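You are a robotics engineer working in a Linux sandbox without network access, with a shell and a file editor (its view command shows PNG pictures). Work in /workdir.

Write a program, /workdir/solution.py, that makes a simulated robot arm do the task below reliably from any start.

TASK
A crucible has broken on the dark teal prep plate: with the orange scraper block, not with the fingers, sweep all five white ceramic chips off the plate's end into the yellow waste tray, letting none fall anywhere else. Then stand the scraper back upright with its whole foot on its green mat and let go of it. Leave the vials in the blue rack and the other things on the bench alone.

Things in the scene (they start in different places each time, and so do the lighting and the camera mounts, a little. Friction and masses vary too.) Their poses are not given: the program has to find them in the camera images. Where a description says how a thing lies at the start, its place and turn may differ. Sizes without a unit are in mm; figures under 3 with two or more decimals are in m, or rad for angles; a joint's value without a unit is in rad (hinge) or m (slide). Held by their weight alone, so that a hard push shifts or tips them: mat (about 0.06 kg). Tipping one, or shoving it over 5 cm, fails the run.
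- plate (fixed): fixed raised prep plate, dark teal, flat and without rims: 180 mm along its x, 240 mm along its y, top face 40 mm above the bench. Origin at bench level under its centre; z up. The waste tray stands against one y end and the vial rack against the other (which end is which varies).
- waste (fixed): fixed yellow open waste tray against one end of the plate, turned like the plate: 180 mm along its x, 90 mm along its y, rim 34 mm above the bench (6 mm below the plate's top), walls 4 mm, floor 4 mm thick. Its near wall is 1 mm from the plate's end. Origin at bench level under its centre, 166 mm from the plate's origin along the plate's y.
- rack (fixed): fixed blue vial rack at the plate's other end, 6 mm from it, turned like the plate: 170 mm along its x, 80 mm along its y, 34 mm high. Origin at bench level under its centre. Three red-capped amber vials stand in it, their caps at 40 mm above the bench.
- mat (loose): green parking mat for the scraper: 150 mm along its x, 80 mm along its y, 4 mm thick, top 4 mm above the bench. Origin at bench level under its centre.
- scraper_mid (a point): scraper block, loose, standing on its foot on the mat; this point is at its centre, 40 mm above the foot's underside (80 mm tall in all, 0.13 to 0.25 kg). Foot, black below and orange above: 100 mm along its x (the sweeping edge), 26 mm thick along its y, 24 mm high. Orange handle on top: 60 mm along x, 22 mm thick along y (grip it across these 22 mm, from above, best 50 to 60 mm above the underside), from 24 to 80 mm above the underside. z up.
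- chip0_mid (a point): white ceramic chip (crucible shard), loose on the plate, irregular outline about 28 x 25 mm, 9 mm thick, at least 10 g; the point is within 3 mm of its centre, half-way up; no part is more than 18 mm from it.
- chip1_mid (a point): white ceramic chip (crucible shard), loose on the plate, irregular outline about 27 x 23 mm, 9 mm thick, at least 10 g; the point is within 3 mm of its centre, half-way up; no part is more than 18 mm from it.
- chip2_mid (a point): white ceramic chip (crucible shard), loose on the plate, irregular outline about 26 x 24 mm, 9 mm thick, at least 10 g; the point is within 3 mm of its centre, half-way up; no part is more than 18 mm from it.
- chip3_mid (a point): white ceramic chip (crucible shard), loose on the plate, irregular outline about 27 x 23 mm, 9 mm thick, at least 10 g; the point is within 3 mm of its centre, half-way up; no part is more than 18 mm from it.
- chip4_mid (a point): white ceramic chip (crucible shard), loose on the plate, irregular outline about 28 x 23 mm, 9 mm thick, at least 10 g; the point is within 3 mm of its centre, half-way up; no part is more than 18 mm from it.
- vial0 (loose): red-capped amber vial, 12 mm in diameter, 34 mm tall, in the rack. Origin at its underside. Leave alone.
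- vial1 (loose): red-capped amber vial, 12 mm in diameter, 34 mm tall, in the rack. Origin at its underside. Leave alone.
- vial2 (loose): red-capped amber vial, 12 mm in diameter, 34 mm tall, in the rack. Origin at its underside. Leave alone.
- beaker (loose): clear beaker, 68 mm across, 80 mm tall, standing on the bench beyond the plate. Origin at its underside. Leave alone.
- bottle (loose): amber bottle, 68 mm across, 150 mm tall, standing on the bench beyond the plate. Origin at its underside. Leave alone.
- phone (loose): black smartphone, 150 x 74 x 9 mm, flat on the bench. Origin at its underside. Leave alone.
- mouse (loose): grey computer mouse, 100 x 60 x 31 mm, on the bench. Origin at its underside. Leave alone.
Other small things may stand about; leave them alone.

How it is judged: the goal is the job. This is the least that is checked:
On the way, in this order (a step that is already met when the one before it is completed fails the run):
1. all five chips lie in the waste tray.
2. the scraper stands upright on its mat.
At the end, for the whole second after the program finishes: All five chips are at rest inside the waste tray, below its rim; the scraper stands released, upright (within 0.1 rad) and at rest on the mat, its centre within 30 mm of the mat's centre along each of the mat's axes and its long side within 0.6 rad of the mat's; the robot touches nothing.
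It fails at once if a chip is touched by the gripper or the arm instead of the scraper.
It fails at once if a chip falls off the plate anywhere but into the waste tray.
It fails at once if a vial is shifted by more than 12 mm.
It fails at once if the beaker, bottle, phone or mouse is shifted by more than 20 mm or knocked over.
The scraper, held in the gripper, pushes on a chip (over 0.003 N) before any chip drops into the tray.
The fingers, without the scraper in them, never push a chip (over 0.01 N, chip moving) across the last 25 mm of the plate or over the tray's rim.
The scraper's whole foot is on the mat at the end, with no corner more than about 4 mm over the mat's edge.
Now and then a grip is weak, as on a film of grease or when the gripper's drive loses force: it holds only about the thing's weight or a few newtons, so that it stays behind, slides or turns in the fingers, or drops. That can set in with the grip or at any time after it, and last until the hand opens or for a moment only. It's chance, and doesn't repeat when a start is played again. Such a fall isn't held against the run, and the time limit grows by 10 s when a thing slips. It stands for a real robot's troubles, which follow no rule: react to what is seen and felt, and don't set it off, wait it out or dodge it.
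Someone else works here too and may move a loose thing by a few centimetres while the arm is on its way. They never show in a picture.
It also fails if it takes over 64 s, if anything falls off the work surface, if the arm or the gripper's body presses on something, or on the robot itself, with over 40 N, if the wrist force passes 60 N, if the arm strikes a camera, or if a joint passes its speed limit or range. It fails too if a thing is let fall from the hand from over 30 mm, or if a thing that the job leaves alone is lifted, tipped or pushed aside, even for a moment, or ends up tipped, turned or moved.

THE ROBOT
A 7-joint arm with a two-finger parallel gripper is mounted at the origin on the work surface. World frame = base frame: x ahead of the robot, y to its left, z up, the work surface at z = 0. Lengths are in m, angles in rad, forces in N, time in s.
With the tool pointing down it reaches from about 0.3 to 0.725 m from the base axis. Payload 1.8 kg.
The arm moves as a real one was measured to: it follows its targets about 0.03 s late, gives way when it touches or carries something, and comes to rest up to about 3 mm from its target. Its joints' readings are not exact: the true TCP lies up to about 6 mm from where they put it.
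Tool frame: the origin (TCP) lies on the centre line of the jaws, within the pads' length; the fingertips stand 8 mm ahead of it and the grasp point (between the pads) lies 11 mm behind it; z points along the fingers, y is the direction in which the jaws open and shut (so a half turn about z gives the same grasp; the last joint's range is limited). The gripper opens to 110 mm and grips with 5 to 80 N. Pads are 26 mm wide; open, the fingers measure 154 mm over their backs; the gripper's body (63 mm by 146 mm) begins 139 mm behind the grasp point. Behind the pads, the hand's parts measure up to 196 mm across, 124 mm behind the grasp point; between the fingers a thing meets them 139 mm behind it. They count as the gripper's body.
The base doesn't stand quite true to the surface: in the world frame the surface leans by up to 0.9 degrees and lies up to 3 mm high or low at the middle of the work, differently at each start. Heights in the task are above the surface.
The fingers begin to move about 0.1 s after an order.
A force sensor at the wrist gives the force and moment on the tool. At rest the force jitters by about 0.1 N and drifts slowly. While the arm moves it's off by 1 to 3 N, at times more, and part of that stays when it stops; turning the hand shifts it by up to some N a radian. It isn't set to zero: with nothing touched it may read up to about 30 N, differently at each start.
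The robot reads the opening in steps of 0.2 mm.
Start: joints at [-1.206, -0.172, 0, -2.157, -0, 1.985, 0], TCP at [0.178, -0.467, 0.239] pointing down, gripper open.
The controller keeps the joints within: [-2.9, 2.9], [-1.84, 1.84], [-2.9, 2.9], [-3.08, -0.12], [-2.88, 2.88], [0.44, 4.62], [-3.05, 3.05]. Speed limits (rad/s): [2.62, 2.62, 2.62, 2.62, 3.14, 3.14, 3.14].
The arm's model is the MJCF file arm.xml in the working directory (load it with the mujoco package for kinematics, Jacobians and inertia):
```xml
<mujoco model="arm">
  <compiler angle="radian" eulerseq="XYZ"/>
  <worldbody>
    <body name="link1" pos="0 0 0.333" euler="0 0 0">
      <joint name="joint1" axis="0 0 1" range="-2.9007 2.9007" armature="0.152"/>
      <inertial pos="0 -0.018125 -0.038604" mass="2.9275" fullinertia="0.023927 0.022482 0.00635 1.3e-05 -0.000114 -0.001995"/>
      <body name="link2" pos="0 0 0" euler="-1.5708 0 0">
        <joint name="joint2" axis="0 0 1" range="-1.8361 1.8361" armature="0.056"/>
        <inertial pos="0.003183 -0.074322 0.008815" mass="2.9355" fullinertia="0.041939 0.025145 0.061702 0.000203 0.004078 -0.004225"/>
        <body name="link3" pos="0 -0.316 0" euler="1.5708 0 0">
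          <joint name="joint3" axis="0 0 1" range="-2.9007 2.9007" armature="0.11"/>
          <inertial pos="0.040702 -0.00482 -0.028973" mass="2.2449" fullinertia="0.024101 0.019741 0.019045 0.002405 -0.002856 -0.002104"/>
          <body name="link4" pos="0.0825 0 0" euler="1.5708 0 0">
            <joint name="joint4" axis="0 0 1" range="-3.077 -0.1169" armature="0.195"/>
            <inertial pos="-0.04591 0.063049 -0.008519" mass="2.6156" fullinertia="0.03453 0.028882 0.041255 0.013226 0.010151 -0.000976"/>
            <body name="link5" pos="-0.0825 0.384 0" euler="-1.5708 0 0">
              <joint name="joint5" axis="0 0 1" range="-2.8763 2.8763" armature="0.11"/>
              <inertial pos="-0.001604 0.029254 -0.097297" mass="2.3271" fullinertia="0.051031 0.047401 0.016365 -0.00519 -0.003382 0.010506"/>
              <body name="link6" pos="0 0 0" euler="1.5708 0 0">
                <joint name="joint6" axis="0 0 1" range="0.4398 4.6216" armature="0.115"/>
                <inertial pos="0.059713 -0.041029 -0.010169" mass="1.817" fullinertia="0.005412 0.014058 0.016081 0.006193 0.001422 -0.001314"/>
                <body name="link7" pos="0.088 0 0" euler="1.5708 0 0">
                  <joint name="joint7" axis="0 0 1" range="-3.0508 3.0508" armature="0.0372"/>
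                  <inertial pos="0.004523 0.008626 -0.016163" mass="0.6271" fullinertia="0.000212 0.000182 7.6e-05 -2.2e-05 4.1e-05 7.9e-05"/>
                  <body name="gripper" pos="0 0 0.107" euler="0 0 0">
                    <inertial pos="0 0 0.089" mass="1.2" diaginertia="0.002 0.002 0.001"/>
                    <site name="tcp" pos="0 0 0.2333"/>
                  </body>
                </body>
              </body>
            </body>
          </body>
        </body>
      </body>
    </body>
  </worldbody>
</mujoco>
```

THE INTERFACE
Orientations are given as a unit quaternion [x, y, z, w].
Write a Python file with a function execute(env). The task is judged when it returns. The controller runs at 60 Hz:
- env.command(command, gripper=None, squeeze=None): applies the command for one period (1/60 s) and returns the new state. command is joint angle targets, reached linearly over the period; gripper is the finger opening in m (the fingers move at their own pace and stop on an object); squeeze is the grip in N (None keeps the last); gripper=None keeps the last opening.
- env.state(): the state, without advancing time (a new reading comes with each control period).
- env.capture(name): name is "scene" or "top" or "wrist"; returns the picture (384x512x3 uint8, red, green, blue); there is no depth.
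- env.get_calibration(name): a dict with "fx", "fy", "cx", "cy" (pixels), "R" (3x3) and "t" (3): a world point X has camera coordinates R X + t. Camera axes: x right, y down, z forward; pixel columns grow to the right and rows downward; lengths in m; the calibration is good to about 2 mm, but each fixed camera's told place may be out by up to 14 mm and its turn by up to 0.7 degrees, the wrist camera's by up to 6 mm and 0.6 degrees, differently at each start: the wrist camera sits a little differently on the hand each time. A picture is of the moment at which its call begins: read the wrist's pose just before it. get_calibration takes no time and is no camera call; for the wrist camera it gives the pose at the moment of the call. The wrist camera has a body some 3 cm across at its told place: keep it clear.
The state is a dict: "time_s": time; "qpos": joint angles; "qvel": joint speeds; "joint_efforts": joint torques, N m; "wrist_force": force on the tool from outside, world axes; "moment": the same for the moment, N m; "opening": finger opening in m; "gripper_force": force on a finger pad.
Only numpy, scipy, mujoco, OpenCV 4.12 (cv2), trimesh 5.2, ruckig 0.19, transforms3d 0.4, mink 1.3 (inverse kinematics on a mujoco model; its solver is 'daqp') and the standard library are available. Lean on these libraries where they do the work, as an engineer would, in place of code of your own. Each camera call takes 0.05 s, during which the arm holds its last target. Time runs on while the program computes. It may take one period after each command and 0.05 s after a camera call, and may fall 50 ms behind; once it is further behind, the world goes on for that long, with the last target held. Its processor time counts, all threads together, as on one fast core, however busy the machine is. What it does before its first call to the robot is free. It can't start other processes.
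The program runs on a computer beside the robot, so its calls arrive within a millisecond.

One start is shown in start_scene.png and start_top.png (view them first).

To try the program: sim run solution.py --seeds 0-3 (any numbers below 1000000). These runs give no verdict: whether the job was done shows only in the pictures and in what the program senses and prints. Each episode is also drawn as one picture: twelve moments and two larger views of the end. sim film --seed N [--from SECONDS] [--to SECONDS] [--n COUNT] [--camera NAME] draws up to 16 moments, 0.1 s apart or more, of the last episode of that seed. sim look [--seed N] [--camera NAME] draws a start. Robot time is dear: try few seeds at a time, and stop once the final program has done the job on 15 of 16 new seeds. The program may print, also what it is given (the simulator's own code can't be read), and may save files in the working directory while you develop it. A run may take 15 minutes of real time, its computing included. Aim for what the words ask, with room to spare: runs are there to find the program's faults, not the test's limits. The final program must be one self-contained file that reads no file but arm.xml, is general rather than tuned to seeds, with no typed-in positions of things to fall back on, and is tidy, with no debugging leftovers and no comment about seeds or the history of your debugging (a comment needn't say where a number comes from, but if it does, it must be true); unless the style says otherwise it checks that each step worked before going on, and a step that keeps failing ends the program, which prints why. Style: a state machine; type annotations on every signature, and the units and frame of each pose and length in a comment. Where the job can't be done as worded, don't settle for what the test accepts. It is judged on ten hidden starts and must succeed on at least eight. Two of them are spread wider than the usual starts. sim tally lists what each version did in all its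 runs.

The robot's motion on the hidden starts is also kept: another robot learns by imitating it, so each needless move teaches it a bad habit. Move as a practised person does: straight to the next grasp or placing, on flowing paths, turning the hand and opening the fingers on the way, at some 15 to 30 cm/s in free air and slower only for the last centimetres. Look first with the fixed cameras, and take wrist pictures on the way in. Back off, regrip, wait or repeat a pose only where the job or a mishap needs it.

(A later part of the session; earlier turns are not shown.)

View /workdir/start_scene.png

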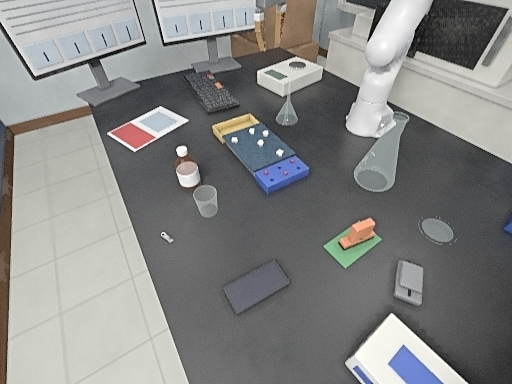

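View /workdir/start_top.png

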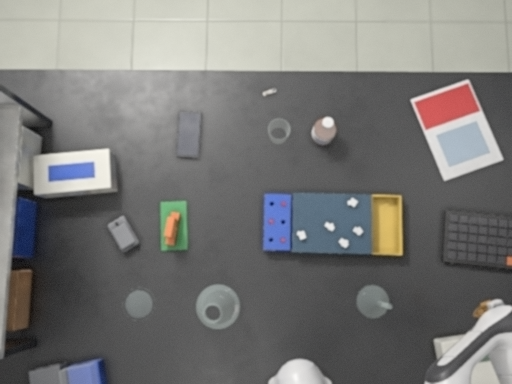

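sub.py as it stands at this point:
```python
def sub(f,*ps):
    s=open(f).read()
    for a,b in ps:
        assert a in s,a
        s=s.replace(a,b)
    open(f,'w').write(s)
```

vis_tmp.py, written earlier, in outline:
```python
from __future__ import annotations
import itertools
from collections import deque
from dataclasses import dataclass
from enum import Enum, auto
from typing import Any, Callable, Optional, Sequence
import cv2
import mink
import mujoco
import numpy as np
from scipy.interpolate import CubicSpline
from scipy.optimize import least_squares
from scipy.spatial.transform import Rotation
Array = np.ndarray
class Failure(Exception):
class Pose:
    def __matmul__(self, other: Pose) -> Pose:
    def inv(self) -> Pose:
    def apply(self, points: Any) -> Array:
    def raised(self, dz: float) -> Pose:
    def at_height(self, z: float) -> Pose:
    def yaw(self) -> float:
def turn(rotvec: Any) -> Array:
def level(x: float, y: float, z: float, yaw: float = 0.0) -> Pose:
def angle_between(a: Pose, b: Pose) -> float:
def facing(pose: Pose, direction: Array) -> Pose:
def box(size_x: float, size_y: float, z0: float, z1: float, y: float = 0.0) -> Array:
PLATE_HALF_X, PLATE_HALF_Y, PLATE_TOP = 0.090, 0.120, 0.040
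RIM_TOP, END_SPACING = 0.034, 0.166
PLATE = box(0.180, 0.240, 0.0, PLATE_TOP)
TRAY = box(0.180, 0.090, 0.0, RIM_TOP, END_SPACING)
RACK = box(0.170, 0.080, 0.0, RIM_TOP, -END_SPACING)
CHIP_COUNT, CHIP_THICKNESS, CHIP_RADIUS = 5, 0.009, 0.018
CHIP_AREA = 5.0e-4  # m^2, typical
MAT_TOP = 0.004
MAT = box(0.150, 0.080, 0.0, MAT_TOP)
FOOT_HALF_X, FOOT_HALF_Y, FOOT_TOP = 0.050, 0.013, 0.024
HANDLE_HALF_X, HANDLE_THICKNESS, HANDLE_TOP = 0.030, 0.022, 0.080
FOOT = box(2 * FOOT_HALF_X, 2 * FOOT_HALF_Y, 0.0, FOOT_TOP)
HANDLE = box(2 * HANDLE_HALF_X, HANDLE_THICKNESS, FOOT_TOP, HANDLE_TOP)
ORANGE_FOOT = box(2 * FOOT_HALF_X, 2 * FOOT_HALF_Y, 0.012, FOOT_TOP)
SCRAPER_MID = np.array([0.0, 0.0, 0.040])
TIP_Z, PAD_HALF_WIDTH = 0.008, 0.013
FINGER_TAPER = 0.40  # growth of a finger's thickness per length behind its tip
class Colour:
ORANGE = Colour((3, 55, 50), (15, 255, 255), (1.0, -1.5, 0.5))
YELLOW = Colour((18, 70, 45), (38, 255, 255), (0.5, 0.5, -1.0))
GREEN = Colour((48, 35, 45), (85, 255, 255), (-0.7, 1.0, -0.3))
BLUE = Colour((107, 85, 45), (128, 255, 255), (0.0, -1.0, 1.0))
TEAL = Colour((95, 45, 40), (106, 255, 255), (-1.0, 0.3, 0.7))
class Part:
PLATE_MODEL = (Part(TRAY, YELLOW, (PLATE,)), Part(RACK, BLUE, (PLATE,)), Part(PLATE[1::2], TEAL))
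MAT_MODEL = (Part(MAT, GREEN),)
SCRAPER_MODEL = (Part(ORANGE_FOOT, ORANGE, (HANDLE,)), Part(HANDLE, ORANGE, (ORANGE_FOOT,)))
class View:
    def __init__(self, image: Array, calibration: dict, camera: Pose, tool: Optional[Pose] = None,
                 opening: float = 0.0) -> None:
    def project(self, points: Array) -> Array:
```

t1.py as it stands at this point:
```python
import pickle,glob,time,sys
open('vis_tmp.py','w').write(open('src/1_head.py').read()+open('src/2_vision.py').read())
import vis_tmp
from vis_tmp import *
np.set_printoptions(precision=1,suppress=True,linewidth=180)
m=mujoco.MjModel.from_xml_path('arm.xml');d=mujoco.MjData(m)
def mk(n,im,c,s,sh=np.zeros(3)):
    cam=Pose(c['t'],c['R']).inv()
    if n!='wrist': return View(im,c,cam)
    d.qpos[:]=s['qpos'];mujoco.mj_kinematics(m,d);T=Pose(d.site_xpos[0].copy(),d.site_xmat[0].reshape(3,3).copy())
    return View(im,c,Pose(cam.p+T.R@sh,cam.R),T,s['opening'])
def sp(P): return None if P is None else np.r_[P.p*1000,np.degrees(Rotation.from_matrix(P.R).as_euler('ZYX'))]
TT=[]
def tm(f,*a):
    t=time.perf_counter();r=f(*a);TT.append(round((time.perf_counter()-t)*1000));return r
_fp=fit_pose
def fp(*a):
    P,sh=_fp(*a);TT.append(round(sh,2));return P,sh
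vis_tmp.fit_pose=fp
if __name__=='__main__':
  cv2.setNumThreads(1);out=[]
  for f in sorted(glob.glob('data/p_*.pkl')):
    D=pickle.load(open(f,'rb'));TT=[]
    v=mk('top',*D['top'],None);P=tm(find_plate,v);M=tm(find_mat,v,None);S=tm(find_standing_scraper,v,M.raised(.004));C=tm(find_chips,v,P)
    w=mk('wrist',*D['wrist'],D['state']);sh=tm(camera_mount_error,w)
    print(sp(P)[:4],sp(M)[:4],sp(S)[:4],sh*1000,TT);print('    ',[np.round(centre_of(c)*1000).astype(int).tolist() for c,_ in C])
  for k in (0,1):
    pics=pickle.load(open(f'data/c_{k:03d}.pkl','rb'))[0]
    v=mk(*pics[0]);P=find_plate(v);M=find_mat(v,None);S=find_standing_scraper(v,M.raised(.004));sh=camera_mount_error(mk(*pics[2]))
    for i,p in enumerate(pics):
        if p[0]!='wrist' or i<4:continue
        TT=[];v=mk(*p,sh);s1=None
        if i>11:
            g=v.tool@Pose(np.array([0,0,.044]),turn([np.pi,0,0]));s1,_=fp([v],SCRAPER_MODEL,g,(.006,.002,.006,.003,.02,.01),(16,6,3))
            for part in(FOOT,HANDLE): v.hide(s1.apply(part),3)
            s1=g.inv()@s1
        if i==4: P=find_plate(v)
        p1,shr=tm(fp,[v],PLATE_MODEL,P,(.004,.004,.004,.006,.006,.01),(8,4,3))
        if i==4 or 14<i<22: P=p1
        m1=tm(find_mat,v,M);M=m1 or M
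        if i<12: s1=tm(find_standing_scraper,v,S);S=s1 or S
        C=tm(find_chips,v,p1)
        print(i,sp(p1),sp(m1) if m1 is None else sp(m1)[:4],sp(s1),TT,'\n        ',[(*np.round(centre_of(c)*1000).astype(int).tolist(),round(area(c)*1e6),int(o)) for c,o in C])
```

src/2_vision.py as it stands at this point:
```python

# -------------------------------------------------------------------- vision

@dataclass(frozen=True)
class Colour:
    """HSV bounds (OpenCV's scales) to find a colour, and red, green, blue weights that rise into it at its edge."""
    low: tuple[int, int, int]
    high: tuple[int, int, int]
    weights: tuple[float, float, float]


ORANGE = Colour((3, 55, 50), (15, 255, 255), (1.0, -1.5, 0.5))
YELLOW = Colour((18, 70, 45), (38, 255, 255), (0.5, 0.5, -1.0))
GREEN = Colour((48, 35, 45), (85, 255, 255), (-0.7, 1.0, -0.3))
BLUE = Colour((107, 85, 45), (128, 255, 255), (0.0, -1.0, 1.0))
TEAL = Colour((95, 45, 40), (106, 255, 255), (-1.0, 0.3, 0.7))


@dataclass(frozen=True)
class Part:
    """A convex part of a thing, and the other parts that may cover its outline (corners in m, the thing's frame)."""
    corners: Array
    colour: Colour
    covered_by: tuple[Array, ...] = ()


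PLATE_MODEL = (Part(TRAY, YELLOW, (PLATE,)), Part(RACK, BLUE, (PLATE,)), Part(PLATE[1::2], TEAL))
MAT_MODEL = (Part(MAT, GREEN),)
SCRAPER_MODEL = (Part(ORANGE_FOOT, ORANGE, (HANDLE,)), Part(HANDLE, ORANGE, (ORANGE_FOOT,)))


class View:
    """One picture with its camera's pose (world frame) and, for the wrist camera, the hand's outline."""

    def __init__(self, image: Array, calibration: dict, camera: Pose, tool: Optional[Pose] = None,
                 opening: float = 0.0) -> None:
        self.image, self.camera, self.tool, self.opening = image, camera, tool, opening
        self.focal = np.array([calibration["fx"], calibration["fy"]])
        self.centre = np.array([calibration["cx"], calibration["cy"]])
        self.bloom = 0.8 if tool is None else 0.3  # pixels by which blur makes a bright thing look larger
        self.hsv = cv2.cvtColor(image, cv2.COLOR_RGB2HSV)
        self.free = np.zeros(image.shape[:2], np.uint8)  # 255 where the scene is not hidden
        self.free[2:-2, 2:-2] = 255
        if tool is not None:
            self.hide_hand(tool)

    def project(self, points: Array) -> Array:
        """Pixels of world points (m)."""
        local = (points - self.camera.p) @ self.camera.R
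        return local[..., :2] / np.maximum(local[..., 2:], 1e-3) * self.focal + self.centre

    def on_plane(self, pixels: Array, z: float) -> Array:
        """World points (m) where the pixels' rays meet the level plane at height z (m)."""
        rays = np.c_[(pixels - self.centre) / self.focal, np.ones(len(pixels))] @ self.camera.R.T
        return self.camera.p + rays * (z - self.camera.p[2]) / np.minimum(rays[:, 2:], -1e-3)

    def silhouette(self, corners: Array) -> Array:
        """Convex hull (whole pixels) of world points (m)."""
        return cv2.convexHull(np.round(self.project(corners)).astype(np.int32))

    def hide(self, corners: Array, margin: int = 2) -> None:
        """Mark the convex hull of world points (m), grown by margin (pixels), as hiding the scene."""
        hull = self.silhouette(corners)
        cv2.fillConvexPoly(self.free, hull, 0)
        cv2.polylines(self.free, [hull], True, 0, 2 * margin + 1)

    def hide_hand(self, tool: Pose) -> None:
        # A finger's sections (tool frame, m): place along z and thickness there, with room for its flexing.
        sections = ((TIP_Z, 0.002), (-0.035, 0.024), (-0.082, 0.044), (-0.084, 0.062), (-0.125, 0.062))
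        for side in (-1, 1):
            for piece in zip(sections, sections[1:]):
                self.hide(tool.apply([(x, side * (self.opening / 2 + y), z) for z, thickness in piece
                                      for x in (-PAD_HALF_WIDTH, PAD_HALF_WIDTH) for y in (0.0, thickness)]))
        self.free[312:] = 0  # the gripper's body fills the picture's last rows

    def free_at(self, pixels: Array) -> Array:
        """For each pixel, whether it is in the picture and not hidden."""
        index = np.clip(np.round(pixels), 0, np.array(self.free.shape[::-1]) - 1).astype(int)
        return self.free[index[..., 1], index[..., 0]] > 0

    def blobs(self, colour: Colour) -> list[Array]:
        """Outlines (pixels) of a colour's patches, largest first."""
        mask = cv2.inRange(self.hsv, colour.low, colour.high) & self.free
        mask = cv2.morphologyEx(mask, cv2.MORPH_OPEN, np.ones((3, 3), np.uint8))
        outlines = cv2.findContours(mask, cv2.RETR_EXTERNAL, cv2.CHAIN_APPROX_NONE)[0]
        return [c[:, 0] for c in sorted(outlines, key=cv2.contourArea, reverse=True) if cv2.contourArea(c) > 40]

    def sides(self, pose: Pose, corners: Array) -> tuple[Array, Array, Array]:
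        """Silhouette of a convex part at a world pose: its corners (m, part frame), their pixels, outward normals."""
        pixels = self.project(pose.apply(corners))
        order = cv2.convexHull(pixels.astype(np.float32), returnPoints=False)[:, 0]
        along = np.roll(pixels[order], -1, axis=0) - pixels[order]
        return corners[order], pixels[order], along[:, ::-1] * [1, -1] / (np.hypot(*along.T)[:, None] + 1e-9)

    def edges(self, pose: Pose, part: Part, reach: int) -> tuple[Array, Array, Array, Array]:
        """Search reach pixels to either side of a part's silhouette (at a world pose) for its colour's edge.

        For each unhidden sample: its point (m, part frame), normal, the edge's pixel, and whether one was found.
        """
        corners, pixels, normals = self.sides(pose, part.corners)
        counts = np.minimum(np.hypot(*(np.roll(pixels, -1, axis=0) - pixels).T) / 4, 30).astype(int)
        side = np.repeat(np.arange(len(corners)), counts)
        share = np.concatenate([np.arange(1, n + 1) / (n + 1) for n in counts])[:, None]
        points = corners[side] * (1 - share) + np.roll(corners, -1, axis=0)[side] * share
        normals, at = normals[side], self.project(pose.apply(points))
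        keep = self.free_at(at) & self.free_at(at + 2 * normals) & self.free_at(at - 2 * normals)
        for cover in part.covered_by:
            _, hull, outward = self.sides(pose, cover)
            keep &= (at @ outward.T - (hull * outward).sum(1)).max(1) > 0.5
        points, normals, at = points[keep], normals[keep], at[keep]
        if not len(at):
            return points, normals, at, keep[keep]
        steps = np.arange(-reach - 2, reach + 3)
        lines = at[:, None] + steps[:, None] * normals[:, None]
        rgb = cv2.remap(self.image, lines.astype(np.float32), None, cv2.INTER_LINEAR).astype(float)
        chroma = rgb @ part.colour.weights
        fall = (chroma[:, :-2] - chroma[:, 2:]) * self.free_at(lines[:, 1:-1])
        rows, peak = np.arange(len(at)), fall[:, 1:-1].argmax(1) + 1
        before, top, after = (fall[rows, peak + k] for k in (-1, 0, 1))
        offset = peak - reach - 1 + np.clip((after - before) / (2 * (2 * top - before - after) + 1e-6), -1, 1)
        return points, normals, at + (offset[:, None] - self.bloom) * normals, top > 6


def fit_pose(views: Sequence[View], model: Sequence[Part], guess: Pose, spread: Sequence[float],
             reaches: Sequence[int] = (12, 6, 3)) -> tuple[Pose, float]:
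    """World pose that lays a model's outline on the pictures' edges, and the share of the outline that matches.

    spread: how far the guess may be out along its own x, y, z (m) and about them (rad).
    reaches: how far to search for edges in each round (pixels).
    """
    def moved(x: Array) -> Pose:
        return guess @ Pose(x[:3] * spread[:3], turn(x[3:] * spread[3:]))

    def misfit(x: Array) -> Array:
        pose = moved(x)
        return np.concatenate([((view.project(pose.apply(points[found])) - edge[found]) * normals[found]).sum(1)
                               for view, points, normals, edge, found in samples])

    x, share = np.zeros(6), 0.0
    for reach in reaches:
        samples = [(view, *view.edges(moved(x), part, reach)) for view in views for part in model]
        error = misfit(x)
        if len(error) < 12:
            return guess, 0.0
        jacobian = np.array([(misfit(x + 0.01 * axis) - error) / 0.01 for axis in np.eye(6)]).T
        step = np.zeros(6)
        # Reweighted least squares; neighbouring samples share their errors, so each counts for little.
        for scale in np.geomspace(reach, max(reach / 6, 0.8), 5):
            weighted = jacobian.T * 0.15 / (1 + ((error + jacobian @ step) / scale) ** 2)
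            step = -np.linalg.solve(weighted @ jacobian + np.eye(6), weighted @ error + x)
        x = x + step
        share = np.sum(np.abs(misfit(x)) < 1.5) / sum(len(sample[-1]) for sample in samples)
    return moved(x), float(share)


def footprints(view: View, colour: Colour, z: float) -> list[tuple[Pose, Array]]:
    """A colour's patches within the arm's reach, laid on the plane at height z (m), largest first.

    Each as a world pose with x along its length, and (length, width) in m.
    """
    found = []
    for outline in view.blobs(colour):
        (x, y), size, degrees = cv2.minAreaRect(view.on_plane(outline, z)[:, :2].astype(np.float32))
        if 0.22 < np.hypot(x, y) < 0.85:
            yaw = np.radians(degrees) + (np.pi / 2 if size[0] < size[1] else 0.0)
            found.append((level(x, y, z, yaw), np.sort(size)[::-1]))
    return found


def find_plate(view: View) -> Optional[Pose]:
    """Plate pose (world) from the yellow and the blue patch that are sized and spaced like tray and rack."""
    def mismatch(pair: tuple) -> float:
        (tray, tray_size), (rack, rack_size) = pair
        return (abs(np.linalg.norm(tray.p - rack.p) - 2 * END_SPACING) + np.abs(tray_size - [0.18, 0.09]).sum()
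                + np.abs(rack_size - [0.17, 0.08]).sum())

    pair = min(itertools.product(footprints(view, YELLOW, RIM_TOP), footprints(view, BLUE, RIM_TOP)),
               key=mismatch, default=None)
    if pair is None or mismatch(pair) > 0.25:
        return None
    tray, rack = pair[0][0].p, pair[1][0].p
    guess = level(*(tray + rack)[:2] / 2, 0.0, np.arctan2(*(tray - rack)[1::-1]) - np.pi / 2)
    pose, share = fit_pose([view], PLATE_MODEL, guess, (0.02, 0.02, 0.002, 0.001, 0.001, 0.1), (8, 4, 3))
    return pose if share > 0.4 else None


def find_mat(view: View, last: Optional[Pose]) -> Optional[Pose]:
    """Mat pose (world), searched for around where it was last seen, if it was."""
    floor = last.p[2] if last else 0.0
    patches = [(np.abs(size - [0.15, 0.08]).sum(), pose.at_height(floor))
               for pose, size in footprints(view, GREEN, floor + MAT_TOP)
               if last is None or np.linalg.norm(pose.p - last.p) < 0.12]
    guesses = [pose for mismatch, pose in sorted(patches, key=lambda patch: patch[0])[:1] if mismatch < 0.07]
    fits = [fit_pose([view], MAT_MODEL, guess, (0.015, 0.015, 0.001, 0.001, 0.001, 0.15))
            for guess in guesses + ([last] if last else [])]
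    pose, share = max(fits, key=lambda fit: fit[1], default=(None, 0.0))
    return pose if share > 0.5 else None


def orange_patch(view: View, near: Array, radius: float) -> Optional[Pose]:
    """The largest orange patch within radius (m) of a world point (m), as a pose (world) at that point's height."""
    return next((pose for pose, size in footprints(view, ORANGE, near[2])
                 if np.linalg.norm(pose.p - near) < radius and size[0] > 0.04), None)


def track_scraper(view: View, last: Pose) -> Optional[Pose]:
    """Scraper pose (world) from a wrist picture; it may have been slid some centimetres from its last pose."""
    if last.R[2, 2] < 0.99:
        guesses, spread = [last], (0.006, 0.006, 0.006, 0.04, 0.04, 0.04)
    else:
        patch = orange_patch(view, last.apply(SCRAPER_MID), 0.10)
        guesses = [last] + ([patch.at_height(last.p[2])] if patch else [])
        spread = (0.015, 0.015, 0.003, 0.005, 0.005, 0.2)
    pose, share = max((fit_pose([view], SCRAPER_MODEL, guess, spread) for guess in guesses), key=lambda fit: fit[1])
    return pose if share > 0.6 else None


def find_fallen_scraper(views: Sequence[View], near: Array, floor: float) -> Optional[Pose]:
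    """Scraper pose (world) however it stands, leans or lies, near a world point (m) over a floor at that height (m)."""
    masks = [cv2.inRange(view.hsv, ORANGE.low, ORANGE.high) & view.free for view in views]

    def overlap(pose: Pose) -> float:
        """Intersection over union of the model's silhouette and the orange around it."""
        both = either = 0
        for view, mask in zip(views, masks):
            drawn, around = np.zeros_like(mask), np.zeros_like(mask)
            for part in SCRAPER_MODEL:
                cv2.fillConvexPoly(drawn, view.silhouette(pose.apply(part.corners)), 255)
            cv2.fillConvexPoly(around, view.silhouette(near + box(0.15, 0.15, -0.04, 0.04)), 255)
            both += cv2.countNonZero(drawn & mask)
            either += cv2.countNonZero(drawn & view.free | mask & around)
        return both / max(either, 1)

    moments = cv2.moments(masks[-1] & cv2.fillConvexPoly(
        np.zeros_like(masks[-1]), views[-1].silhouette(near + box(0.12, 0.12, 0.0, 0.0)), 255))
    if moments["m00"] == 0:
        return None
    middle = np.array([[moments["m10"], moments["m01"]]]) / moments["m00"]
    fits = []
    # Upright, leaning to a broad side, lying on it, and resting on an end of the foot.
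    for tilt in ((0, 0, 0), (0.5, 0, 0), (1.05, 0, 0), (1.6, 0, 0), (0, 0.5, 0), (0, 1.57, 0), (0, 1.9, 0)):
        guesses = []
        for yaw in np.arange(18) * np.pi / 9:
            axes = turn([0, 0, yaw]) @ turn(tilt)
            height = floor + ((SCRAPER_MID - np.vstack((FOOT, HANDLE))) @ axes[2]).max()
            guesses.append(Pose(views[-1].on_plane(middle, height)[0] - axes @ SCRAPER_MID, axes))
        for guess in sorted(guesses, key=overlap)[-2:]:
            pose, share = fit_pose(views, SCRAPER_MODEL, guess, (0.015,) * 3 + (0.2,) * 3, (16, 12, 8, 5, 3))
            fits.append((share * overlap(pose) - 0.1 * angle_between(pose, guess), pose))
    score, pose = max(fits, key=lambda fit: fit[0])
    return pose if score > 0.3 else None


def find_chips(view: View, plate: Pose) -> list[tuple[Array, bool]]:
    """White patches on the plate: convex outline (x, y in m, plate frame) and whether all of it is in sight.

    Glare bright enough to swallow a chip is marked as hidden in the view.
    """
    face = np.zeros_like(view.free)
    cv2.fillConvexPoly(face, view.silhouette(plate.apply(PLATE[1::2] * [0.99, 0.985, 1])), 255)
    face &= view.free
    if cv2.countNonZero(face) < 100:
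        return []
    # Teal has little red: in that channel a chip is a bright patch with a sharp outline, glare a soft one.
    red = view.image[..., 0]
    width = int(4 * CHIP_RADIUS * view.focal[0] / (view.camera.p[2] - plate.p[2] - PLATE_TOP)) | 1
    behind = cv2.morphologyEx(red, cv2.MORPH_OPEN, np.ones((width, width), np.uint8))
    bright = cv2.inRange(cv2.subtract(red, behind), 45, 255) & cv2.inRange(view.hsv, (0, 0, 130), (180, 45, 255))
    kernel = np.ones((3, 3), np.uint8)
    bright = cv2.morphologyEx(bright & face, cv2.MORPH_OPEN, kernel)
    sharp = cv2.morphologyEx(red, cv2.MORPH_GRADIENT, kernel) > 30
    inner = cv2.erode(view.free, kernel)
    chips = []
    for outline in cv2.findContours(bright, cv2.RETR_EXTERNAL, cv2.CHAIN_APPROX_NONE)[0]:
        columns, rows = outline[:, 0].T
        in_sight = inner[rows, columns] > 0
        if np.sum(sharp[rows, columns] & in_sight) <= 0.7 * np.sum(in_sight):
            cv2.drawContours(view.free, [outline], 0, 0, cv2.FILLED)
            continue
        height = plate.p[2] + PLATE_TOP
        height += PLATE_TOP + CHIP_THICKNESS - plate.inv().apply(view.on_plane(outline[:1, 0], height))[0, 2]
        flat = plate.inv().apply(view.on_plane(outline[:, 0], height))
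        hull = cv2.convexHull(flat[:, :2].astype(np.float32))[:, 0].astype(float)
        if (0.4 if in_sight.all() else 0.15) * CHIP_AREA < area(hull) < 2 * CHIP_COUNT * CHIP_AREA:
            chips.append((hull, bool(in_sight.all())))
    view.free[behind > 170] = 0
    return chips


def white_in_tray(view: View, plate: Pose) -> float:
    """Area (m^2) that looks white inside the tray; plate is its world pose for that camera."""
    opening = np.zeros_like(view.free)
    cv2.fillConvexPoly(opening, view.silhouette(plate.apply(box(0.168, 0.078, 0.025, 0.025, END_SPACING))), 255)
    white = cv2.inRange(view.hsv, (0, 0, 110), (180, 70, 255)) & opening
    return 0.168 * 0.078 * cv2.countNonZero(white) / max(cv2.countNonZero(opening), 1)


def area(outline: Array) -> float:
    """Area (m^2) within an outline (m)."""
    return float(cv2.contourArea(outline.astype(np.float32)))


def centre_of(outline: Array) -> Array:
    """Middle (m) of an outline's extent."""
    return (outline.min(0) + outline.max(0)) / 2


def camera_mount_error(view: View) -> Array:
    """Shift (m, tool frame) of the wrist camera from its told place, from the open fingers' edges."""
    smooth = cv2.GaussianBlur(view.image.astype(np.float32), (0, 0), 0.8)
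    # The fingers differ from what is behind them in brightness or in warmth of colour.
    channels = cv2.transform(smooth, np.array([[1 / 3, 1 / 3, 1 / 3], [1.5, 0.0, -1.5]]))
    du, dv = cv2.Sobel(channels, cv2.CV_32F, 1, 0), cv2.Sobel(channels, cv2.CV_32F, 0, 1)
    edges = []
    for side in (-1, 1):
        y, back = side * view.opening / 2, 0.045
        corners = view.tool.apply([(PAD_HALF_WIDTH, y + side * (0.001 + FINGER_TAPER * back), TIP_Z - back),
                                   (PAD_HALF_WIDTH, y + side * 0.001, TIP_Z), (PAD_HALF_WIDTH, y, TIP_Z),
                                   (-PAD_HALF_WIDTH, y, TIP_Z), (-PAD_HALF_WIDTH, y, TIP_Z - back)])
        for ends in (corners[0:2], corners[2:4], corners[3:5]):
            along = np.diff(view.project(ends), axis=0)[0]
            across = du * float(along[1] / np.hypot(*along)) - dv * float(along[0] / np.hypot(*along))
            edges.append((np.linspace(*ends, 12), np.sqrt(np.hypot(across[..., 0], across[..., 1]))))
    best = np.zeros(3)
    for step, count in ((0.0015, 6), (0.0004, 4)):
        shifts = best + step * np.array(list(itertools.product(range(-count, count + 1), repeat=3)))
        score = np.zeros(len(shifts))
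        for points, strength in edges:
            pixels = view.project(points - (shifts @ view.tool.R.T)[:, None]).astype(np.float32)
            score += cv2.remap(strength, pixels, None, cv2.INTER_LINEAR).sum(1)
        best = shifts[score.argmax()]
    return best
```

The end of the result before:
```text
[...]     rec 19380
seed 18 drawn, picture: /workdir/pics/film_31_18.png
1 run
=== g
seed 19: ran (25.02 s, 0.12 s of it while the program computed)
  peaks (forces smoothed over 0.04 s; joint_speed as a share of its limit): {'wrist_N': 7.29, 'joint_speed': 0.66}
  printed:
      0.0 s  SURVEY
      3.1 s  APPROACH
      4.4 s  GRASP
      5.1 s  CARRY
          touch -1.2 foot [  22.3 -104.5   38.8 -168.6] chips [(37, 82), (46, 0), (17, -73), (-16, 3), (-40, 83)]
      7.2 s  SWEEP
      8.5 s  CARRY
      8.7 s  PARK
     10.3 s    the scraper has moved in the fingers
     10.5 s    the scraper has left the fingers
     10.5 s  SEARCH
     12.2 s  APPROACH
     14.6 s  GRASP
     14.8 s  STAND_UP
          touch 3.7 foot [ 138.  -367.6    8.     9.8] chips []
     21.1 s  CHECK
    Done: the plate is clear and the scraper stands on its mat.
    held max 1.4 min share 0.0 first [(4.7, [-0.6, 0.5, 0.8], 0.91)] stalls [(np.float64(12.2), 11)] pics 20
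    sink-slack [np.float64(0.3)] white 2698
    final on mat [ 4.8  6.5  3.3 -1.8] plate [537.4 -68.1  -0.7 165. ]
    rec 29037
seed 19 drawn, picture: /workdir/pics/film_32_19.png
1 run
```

```bash
cd /workdir; python rep.py 49131 8.5 18; cp pics/rec.png pics/rec_e.png; python rep.py 34062 7 15;cp pics/rec.png pics/rec_c.png; python rep.py 63953 10.5 17; sim film --seed 17 --from 9.2 --to 13.6 --n 16
```

View /workdir/pics/rec_e.png

View /workdir/pics/rec_c.png

View /workdir/pics/rec.png

```text
picture: /workdir/pics/part_1_17.png
```

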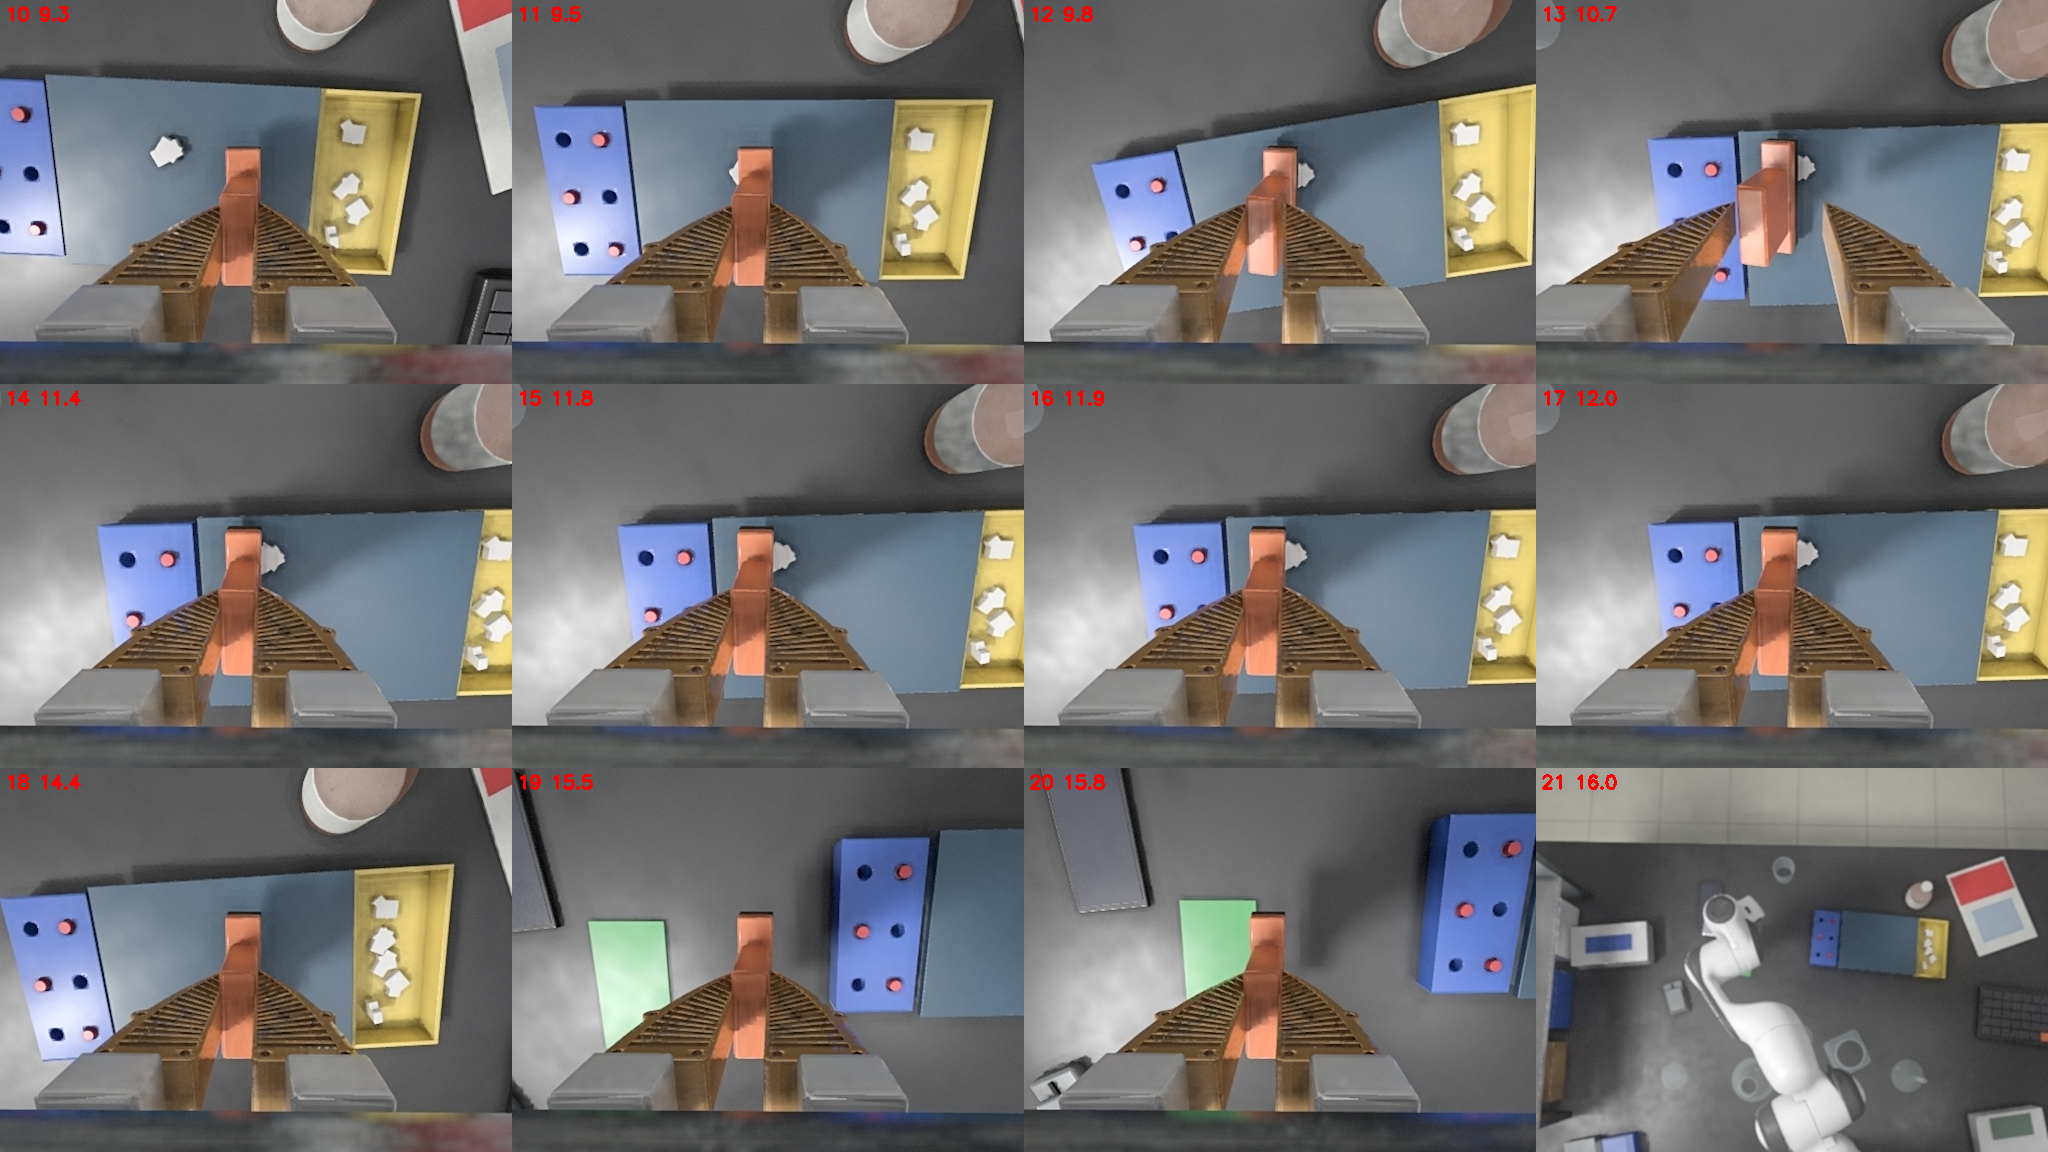

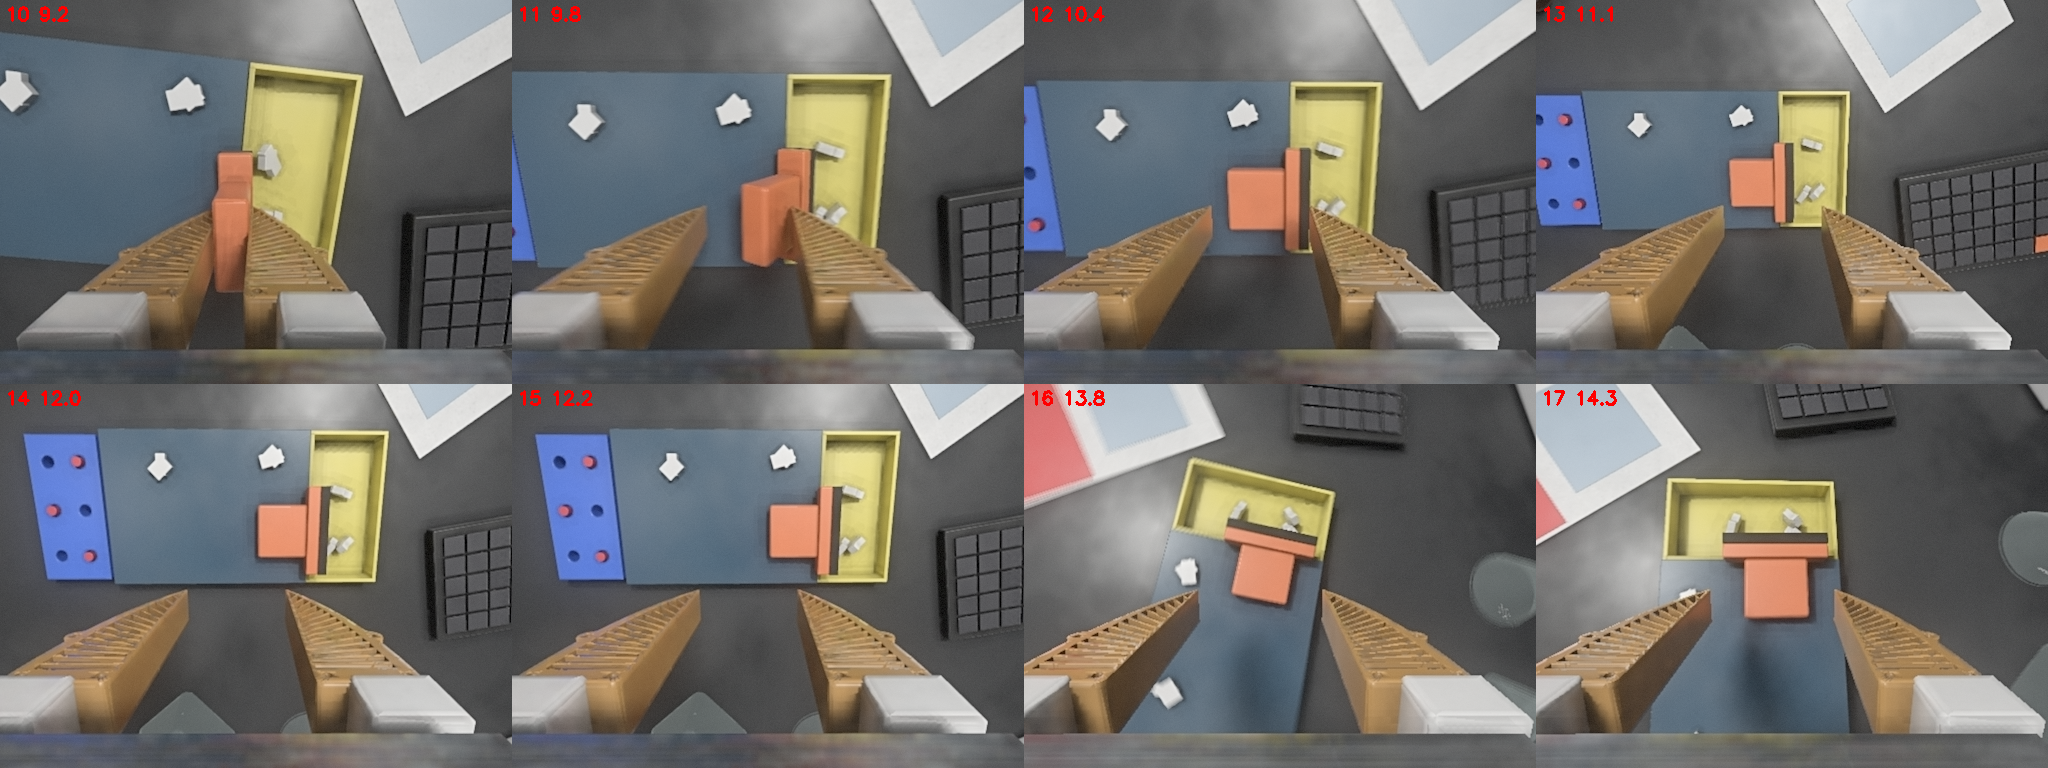

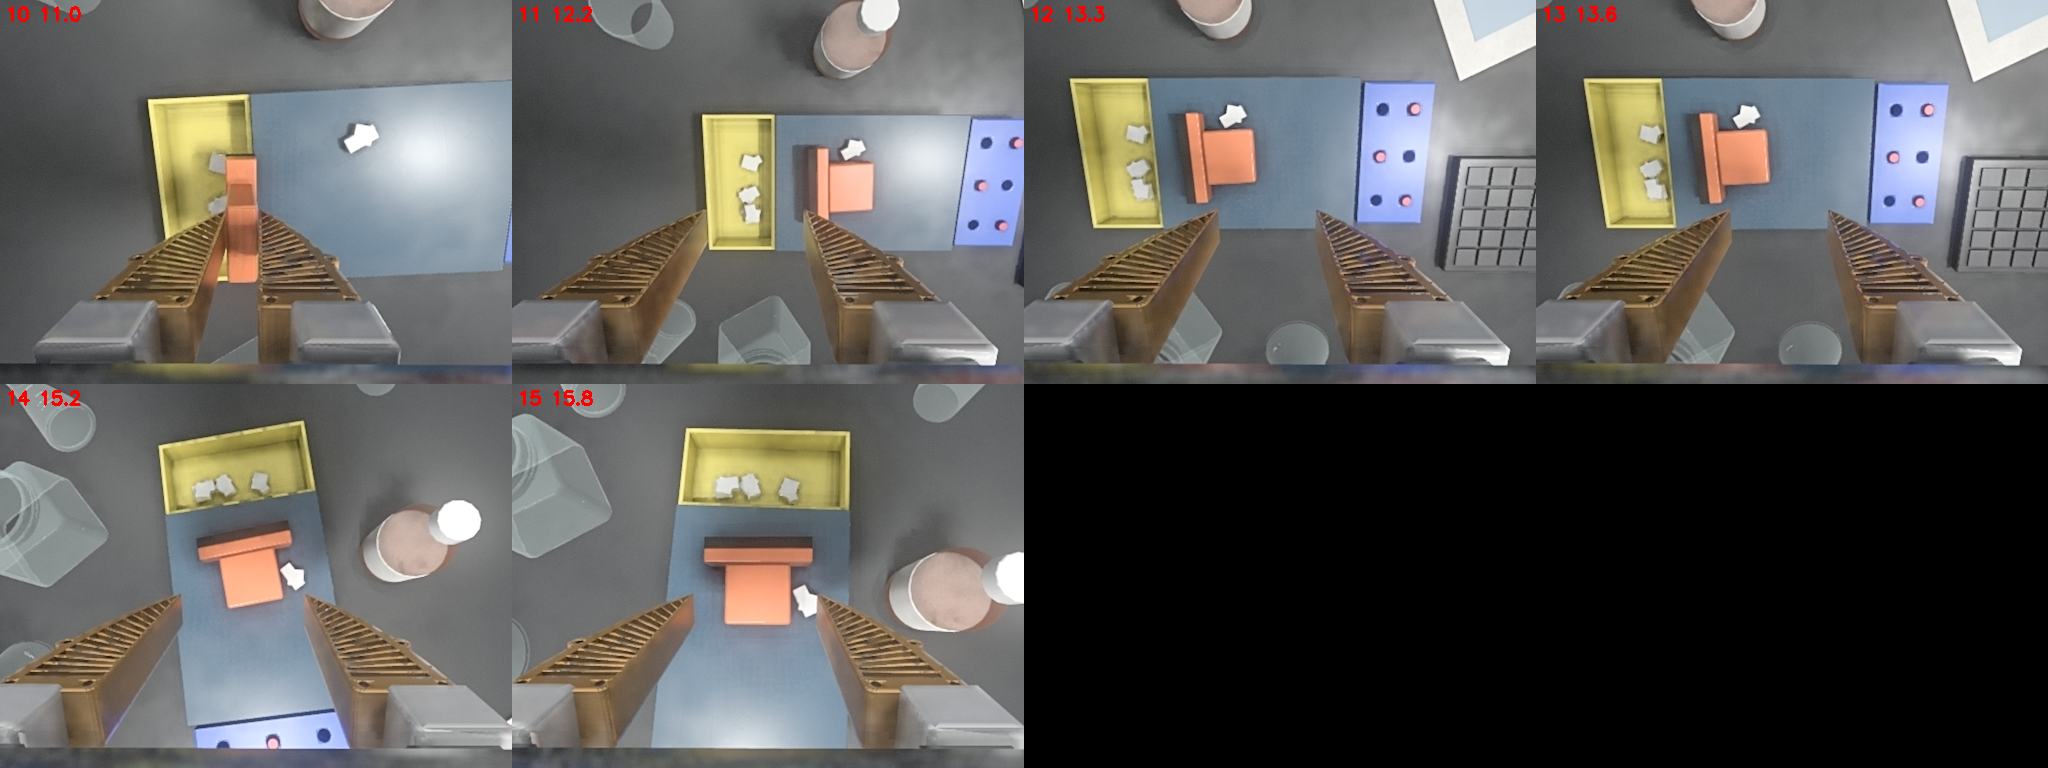

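```bash
cd /workdir; cat > t4.py <<'E'
from t1 import *
def load(r):
    pics,log,ev,sh,P=pickle.load(open(f'data/r_{r}.pkl','rb'));return [mk(*p,sh) for p in pics],ev,Pose(*P),pics
if __name__=='__main__':
    V,ev,P,_=load(63953);P=fit_pose([V[2]],PLATE_MODEL,find_plate(V[2]) or P,(.01,.01,.005,.008,.008,.02))[0]
    v=V[10];print(v.image[137,335:440:3].T,v.hsv[137,335:440:3,1]);print([(centre_of(c)*1000,o) for c,o in find_chips(v,P)])
    cv2.imwrite('pics/z.png',cv2.resize(np.hstack([v.image[60:260,280:512,::-1],cv2.cvtColor(v.free[60:260,280:512],cv2.COLOR_GRAY2BGR)]),None,fx=3,fy=3))
    print(load(19380)[1]);print(load(49131)[1])
E
python t4.py
```

View /workdir/pics/z.png

```text
[[132 129 104  83 112 222 255 255 255 255 255 255 255 255 254 180 191 193 200 202 206 212 216 218 222 227 225 226 230 231 229 229 229 229 224]
 [147 143 115  91 118 225 255 255 255 255 255 255 255 255 255 188 200 202 209 210 214 219 223 225 228 233 232 233 236 237 236 236 236 236 230]
 [160 154 124  98 121 226 255 255 254 255 255 255 255 255 255 193 207 209 215 216 220 225 228 230 233 238 236 237 240 241 240 239 240 240 235]] [45 41 41 39 19  5  0  0  1  0  0  0  0  0  1 17 20 20 18 17 16 15 13 13 12 12 12 12 11 11 12 11 12 12 12]
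[]
[(5.3, [0.7, -0.1, -0.4], 0.83), (5.7, [0.2, 0.0, -1.4], 0.92), (7.3, [-0.2, 0.4, 16.8], 0.79), (9.9, [-0.3, -0.1, 0.7], 0.94), (10.3, [-0.2, 0.2, 0.1], 0.97), (10.4, [0.2, 0.1, -0.6], 0.92), (10.7, [0.0, 0.1, 0.1], 0.94), (13.1, [-0.1, -0.0, -3.3], 0.94), (13.3, [0.4, 0.1, -3.9], 0.94), (15.8, [0.1, 0.0, -4.8], 0.94), (17.8, [-0.5, -0.0, -1.1], 0.89), (18.1, [-0.4, 0.1, -4.4], 0.89)]
[(4.8, [0.8, 0.3, -2.4], 0.94), (5.2, [0.2, 0.1, -0.3], 0.94), (6.2, [-0.5, -0.3, 0.9], 0.94), (6.5, [-0.5, -0.3, 0.8], 0.97), (9.3, [-0.1, -0.1, 0.3], 0.97), (9.5, [-0.2, -0.1, 0.6], 0.94), (9.8, [-1.2, 5.9, 14.1], 0.28), (11.4, [2.7, 0.8, -11.4], 0.87), (11.8, [0.7, 0.1, -1.5], 0.87), (11.9, [0.5, 0.2, -1.0], 0.89), (12.0, [0.5, 0.1, -1.1], 0.87), (14.4, [-0.6, -0.2, 1.3], 0.86), (15.5, [-1.1, -0.2, 2.2], 0.89), (15.8, [-0.7, -0.1, 1.7], 0.86)]
```

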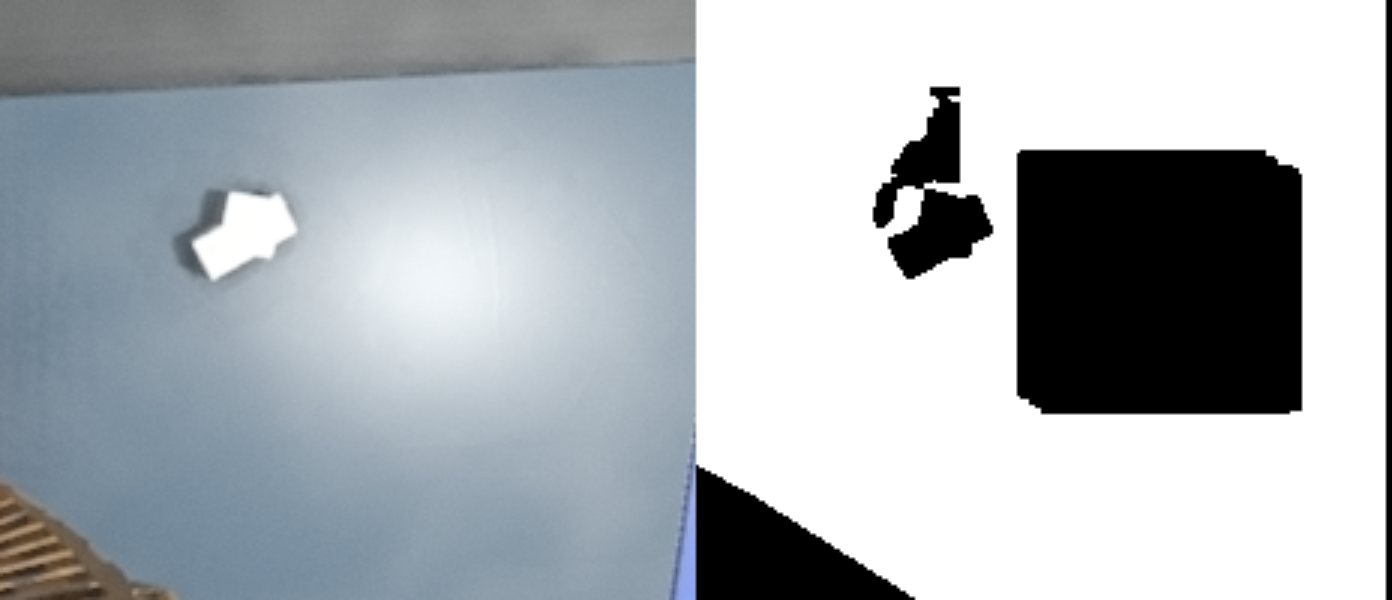

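```bash
cd /workdir; python - <<'E'
from sub import sub
s=open('src/2_vision.py').read()
a=s.index('    bright = cv2.inRange(cv2.subtract');b=s.index('def white_in_tray')
s=s[:a]+'''    contrast = cv2.subtract(red, behind) & cv2.inRange(view.hsv, (0, 0, 130), (180, 45, 255)) & face
    kernel = np.ones((3, 3), np.uint8)
    sharp = cv2.morphologyEx(red, cv2.MORPH_GRADIENT, kernel) > 30
    inner = cv2.erode(view.free, kernel)
    chips, glare = [], np.uint8(behind > 170)
    for threshold in (45, 65, 85, 105):  # a chip that touches glare parts from it at a higher one
        bright = cv2.morphologyEx(cv2.inRange(contrast, threshold, 255), cv2.MORPH_OPEN, kernel)
        for outline in cv2.findContours(bright, cv2.RETR_EXTERNAL, cv2.CHAIN_APPROX_NONE)[0]:
            columns, rows = outline[:, 0].T
            in_sight = inner[rows, columns] > 0
            if np.sum(sharp[rows, columns] & in_sight) <= 0.8 * np.sum(in_sight):
                cv2.drawContours(glare, [outline], 0, 1, cv2.FILLED)
                continue
            cv2.drawContours(contrast, [outline], 0, 0, cv2.FILLED)
            height = plate.p[2] + PLATE_TOP
            height += PLATE_TOP + CHIP_THICKNESS - plate.inv().apply(view.on_plane(outline[:1, 0], height))[0, 2]
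            flat = plate.inv().apply(view.on_plane(outline[:, 0], height))
            hull = cv2.convexHull(flat[:, :2].astype(np.float32))[:, 0].astype(float)
            if (0.4 if in_sight.all() else 0.15) * CHIP_AREA < area(hull) < 2 * CHIP_COUNT * CHIP_AREA:
                chips.append((hull, bool(in_sight.all())))
    view.free[glare > 0] = 0
    return chips


'''+s[b:]
open('src/2_vision.py','w').write(s)
E
cat > t5.py <<'E'
from t4 import *
import vis_tmp
for r,pairs,near,fl in ((96439,((9,10),(11,12),(15,16)),None,0),(89711,((8,9),),None,0),(34062,((13,14),),None,.04),(63953,((11,12),),None,.04),(29037,((14,15),),None,0)):
    V,ev,P,pics=load(r)
    for a,b in pairs:
        if V[a].tool is None or V[b].tool is None: print('skip',r);continue
        p=orange_patch(V[b],np.r_[V[b].tool.p[:2],.04],.2);t=time.time()
        S=find_fallen_scraper([V[a],V[b]],np.r_[p.p[:2],fl+.025],fl)
        print(r,a,b,pics[a][3]['time_s'],None if S is None else (S.p*1000,np.round(S.R[2]*100),np.round(S.R[:,2]*100)),round(time.time()-t,2))
# chip census over all recorded wrist pictures
import glob,collections
for f in sorted(glob.glob('data/r_*.pkl')):
    r=f[7:-4];V,ev,P,pics=load(r);P=fit_pose([V[2]],PLATE_MODEL,find_plate(V[2]) or P,(.01,.01,.005,.008,.008,.02))[0];o=[]
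    for i,v in enumerate(V[2:],2):
        if v.tool is None: continue
        if v.opening<.03:
            g=v.tool@Pose(np.array([0,0,.044]),turn([np.pi,0,0]));[v.hide(g.apply(p),4) for p in (FOOT,HANDLE)]
        Q,sh=fit_pose([v],PLATE_MODEL,P,(.003,.003,.003,.004,.004,.006),(8,4,3));C=find_chips(v,Q if sh>.5 else P)
        o.append(''.join(('o' if 350e-6<area(c)<750e-6 else f'[{area(c)*1e6:.0f}]') if w else '.' for c,w in C) or '-')
    print(r,*o)
E
python t5.py
```

```text
96439 9 10 6.85 None 0.36
96439 11 12 8.95 (array([452.5, 162.4,  12.9]), array([-9., 97., 23.]), array([-91.,  35.,  23.])) 0.31
96439 15 16 15.8083 (array([454.4, 162.4,  20.9]), array([22., 97., -6.]), array([-94.,  34.,  -6.])) 0.32
89711 8 9 6.7833 (array([398.9, 172.1,  19.4]), array([ -1., 100.,  -9.]), array([-30., -95.,  -9.])) 0.35
34062 13 14 11.1 (array([ 568.7, -304.1,   47.6]), array([  7., 100.,  -2.]), array([27., 96., -2.])) 0.44
63953 11 12 12.2167 (array([ 559.6, -110.6,   53.2]), array([ -3., 100.,   6.]), array([  -4., -100.,    6.])) 0.45
29037 14 15 12.1667 (array([602.9, 233.3,   5. ]), array([ -6., 100.,   5.]), array([  6., 100.,   5.])) 0.41
000 .oooo .oooo o - - - o.o ooooo ooo .oo - - - -
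1516 .oooo o. - - - - - - - - oo o..oo o - - - - -
17856 ooooo ooo - - - - oo o.o. .o o - - - -
19380 ooooo - - - - - .o ..ooo oooo o.oo o.oo o..oo o - - - - -
20849 ooooo oooo . - - - .ooo .ooo o. .o - - - -
29037 ooooo .oo - - - - ..o ooooo - - - - - - - - -
34062 ooooo oo. - - - - oo .ooo o. oo oo oo oo oo .o - - - - - - o oo - - - -
49131 ooooo ooo - - - - oo .ooo o - [218] - . . . . - - - -
51347 oooo ooo .o - - . ooo ..oo o . - - - -
5810 ooooo oo . - - - ....o .oooo oo o. - - - -
63953 ooooo - - - - - o.ooo .oo o o o o o . - - - - - o . - - - -
67945 .oooo ooo - - - - o. ooo o . - - - -
76497 ooooo .o - - - - .o. .ooo .o o - - - -
87622 ooooo - - - - - oo.oo ooo. o. .o - - - -
89711 ooooo o - - - - ooo.o o o - - - - - - - oooo .ooo oo .o - - - -
90449 ooooo o - - - - oooo .ooo oo .o - - - -
96439 ooooo oo - - - - ..oo .oooo .o. ooo ooooo ooooo . o.ooo ooooo ooooo oo[792][762]o oo[844].. - - - - - oo o.ooo oo o. - - - -
```

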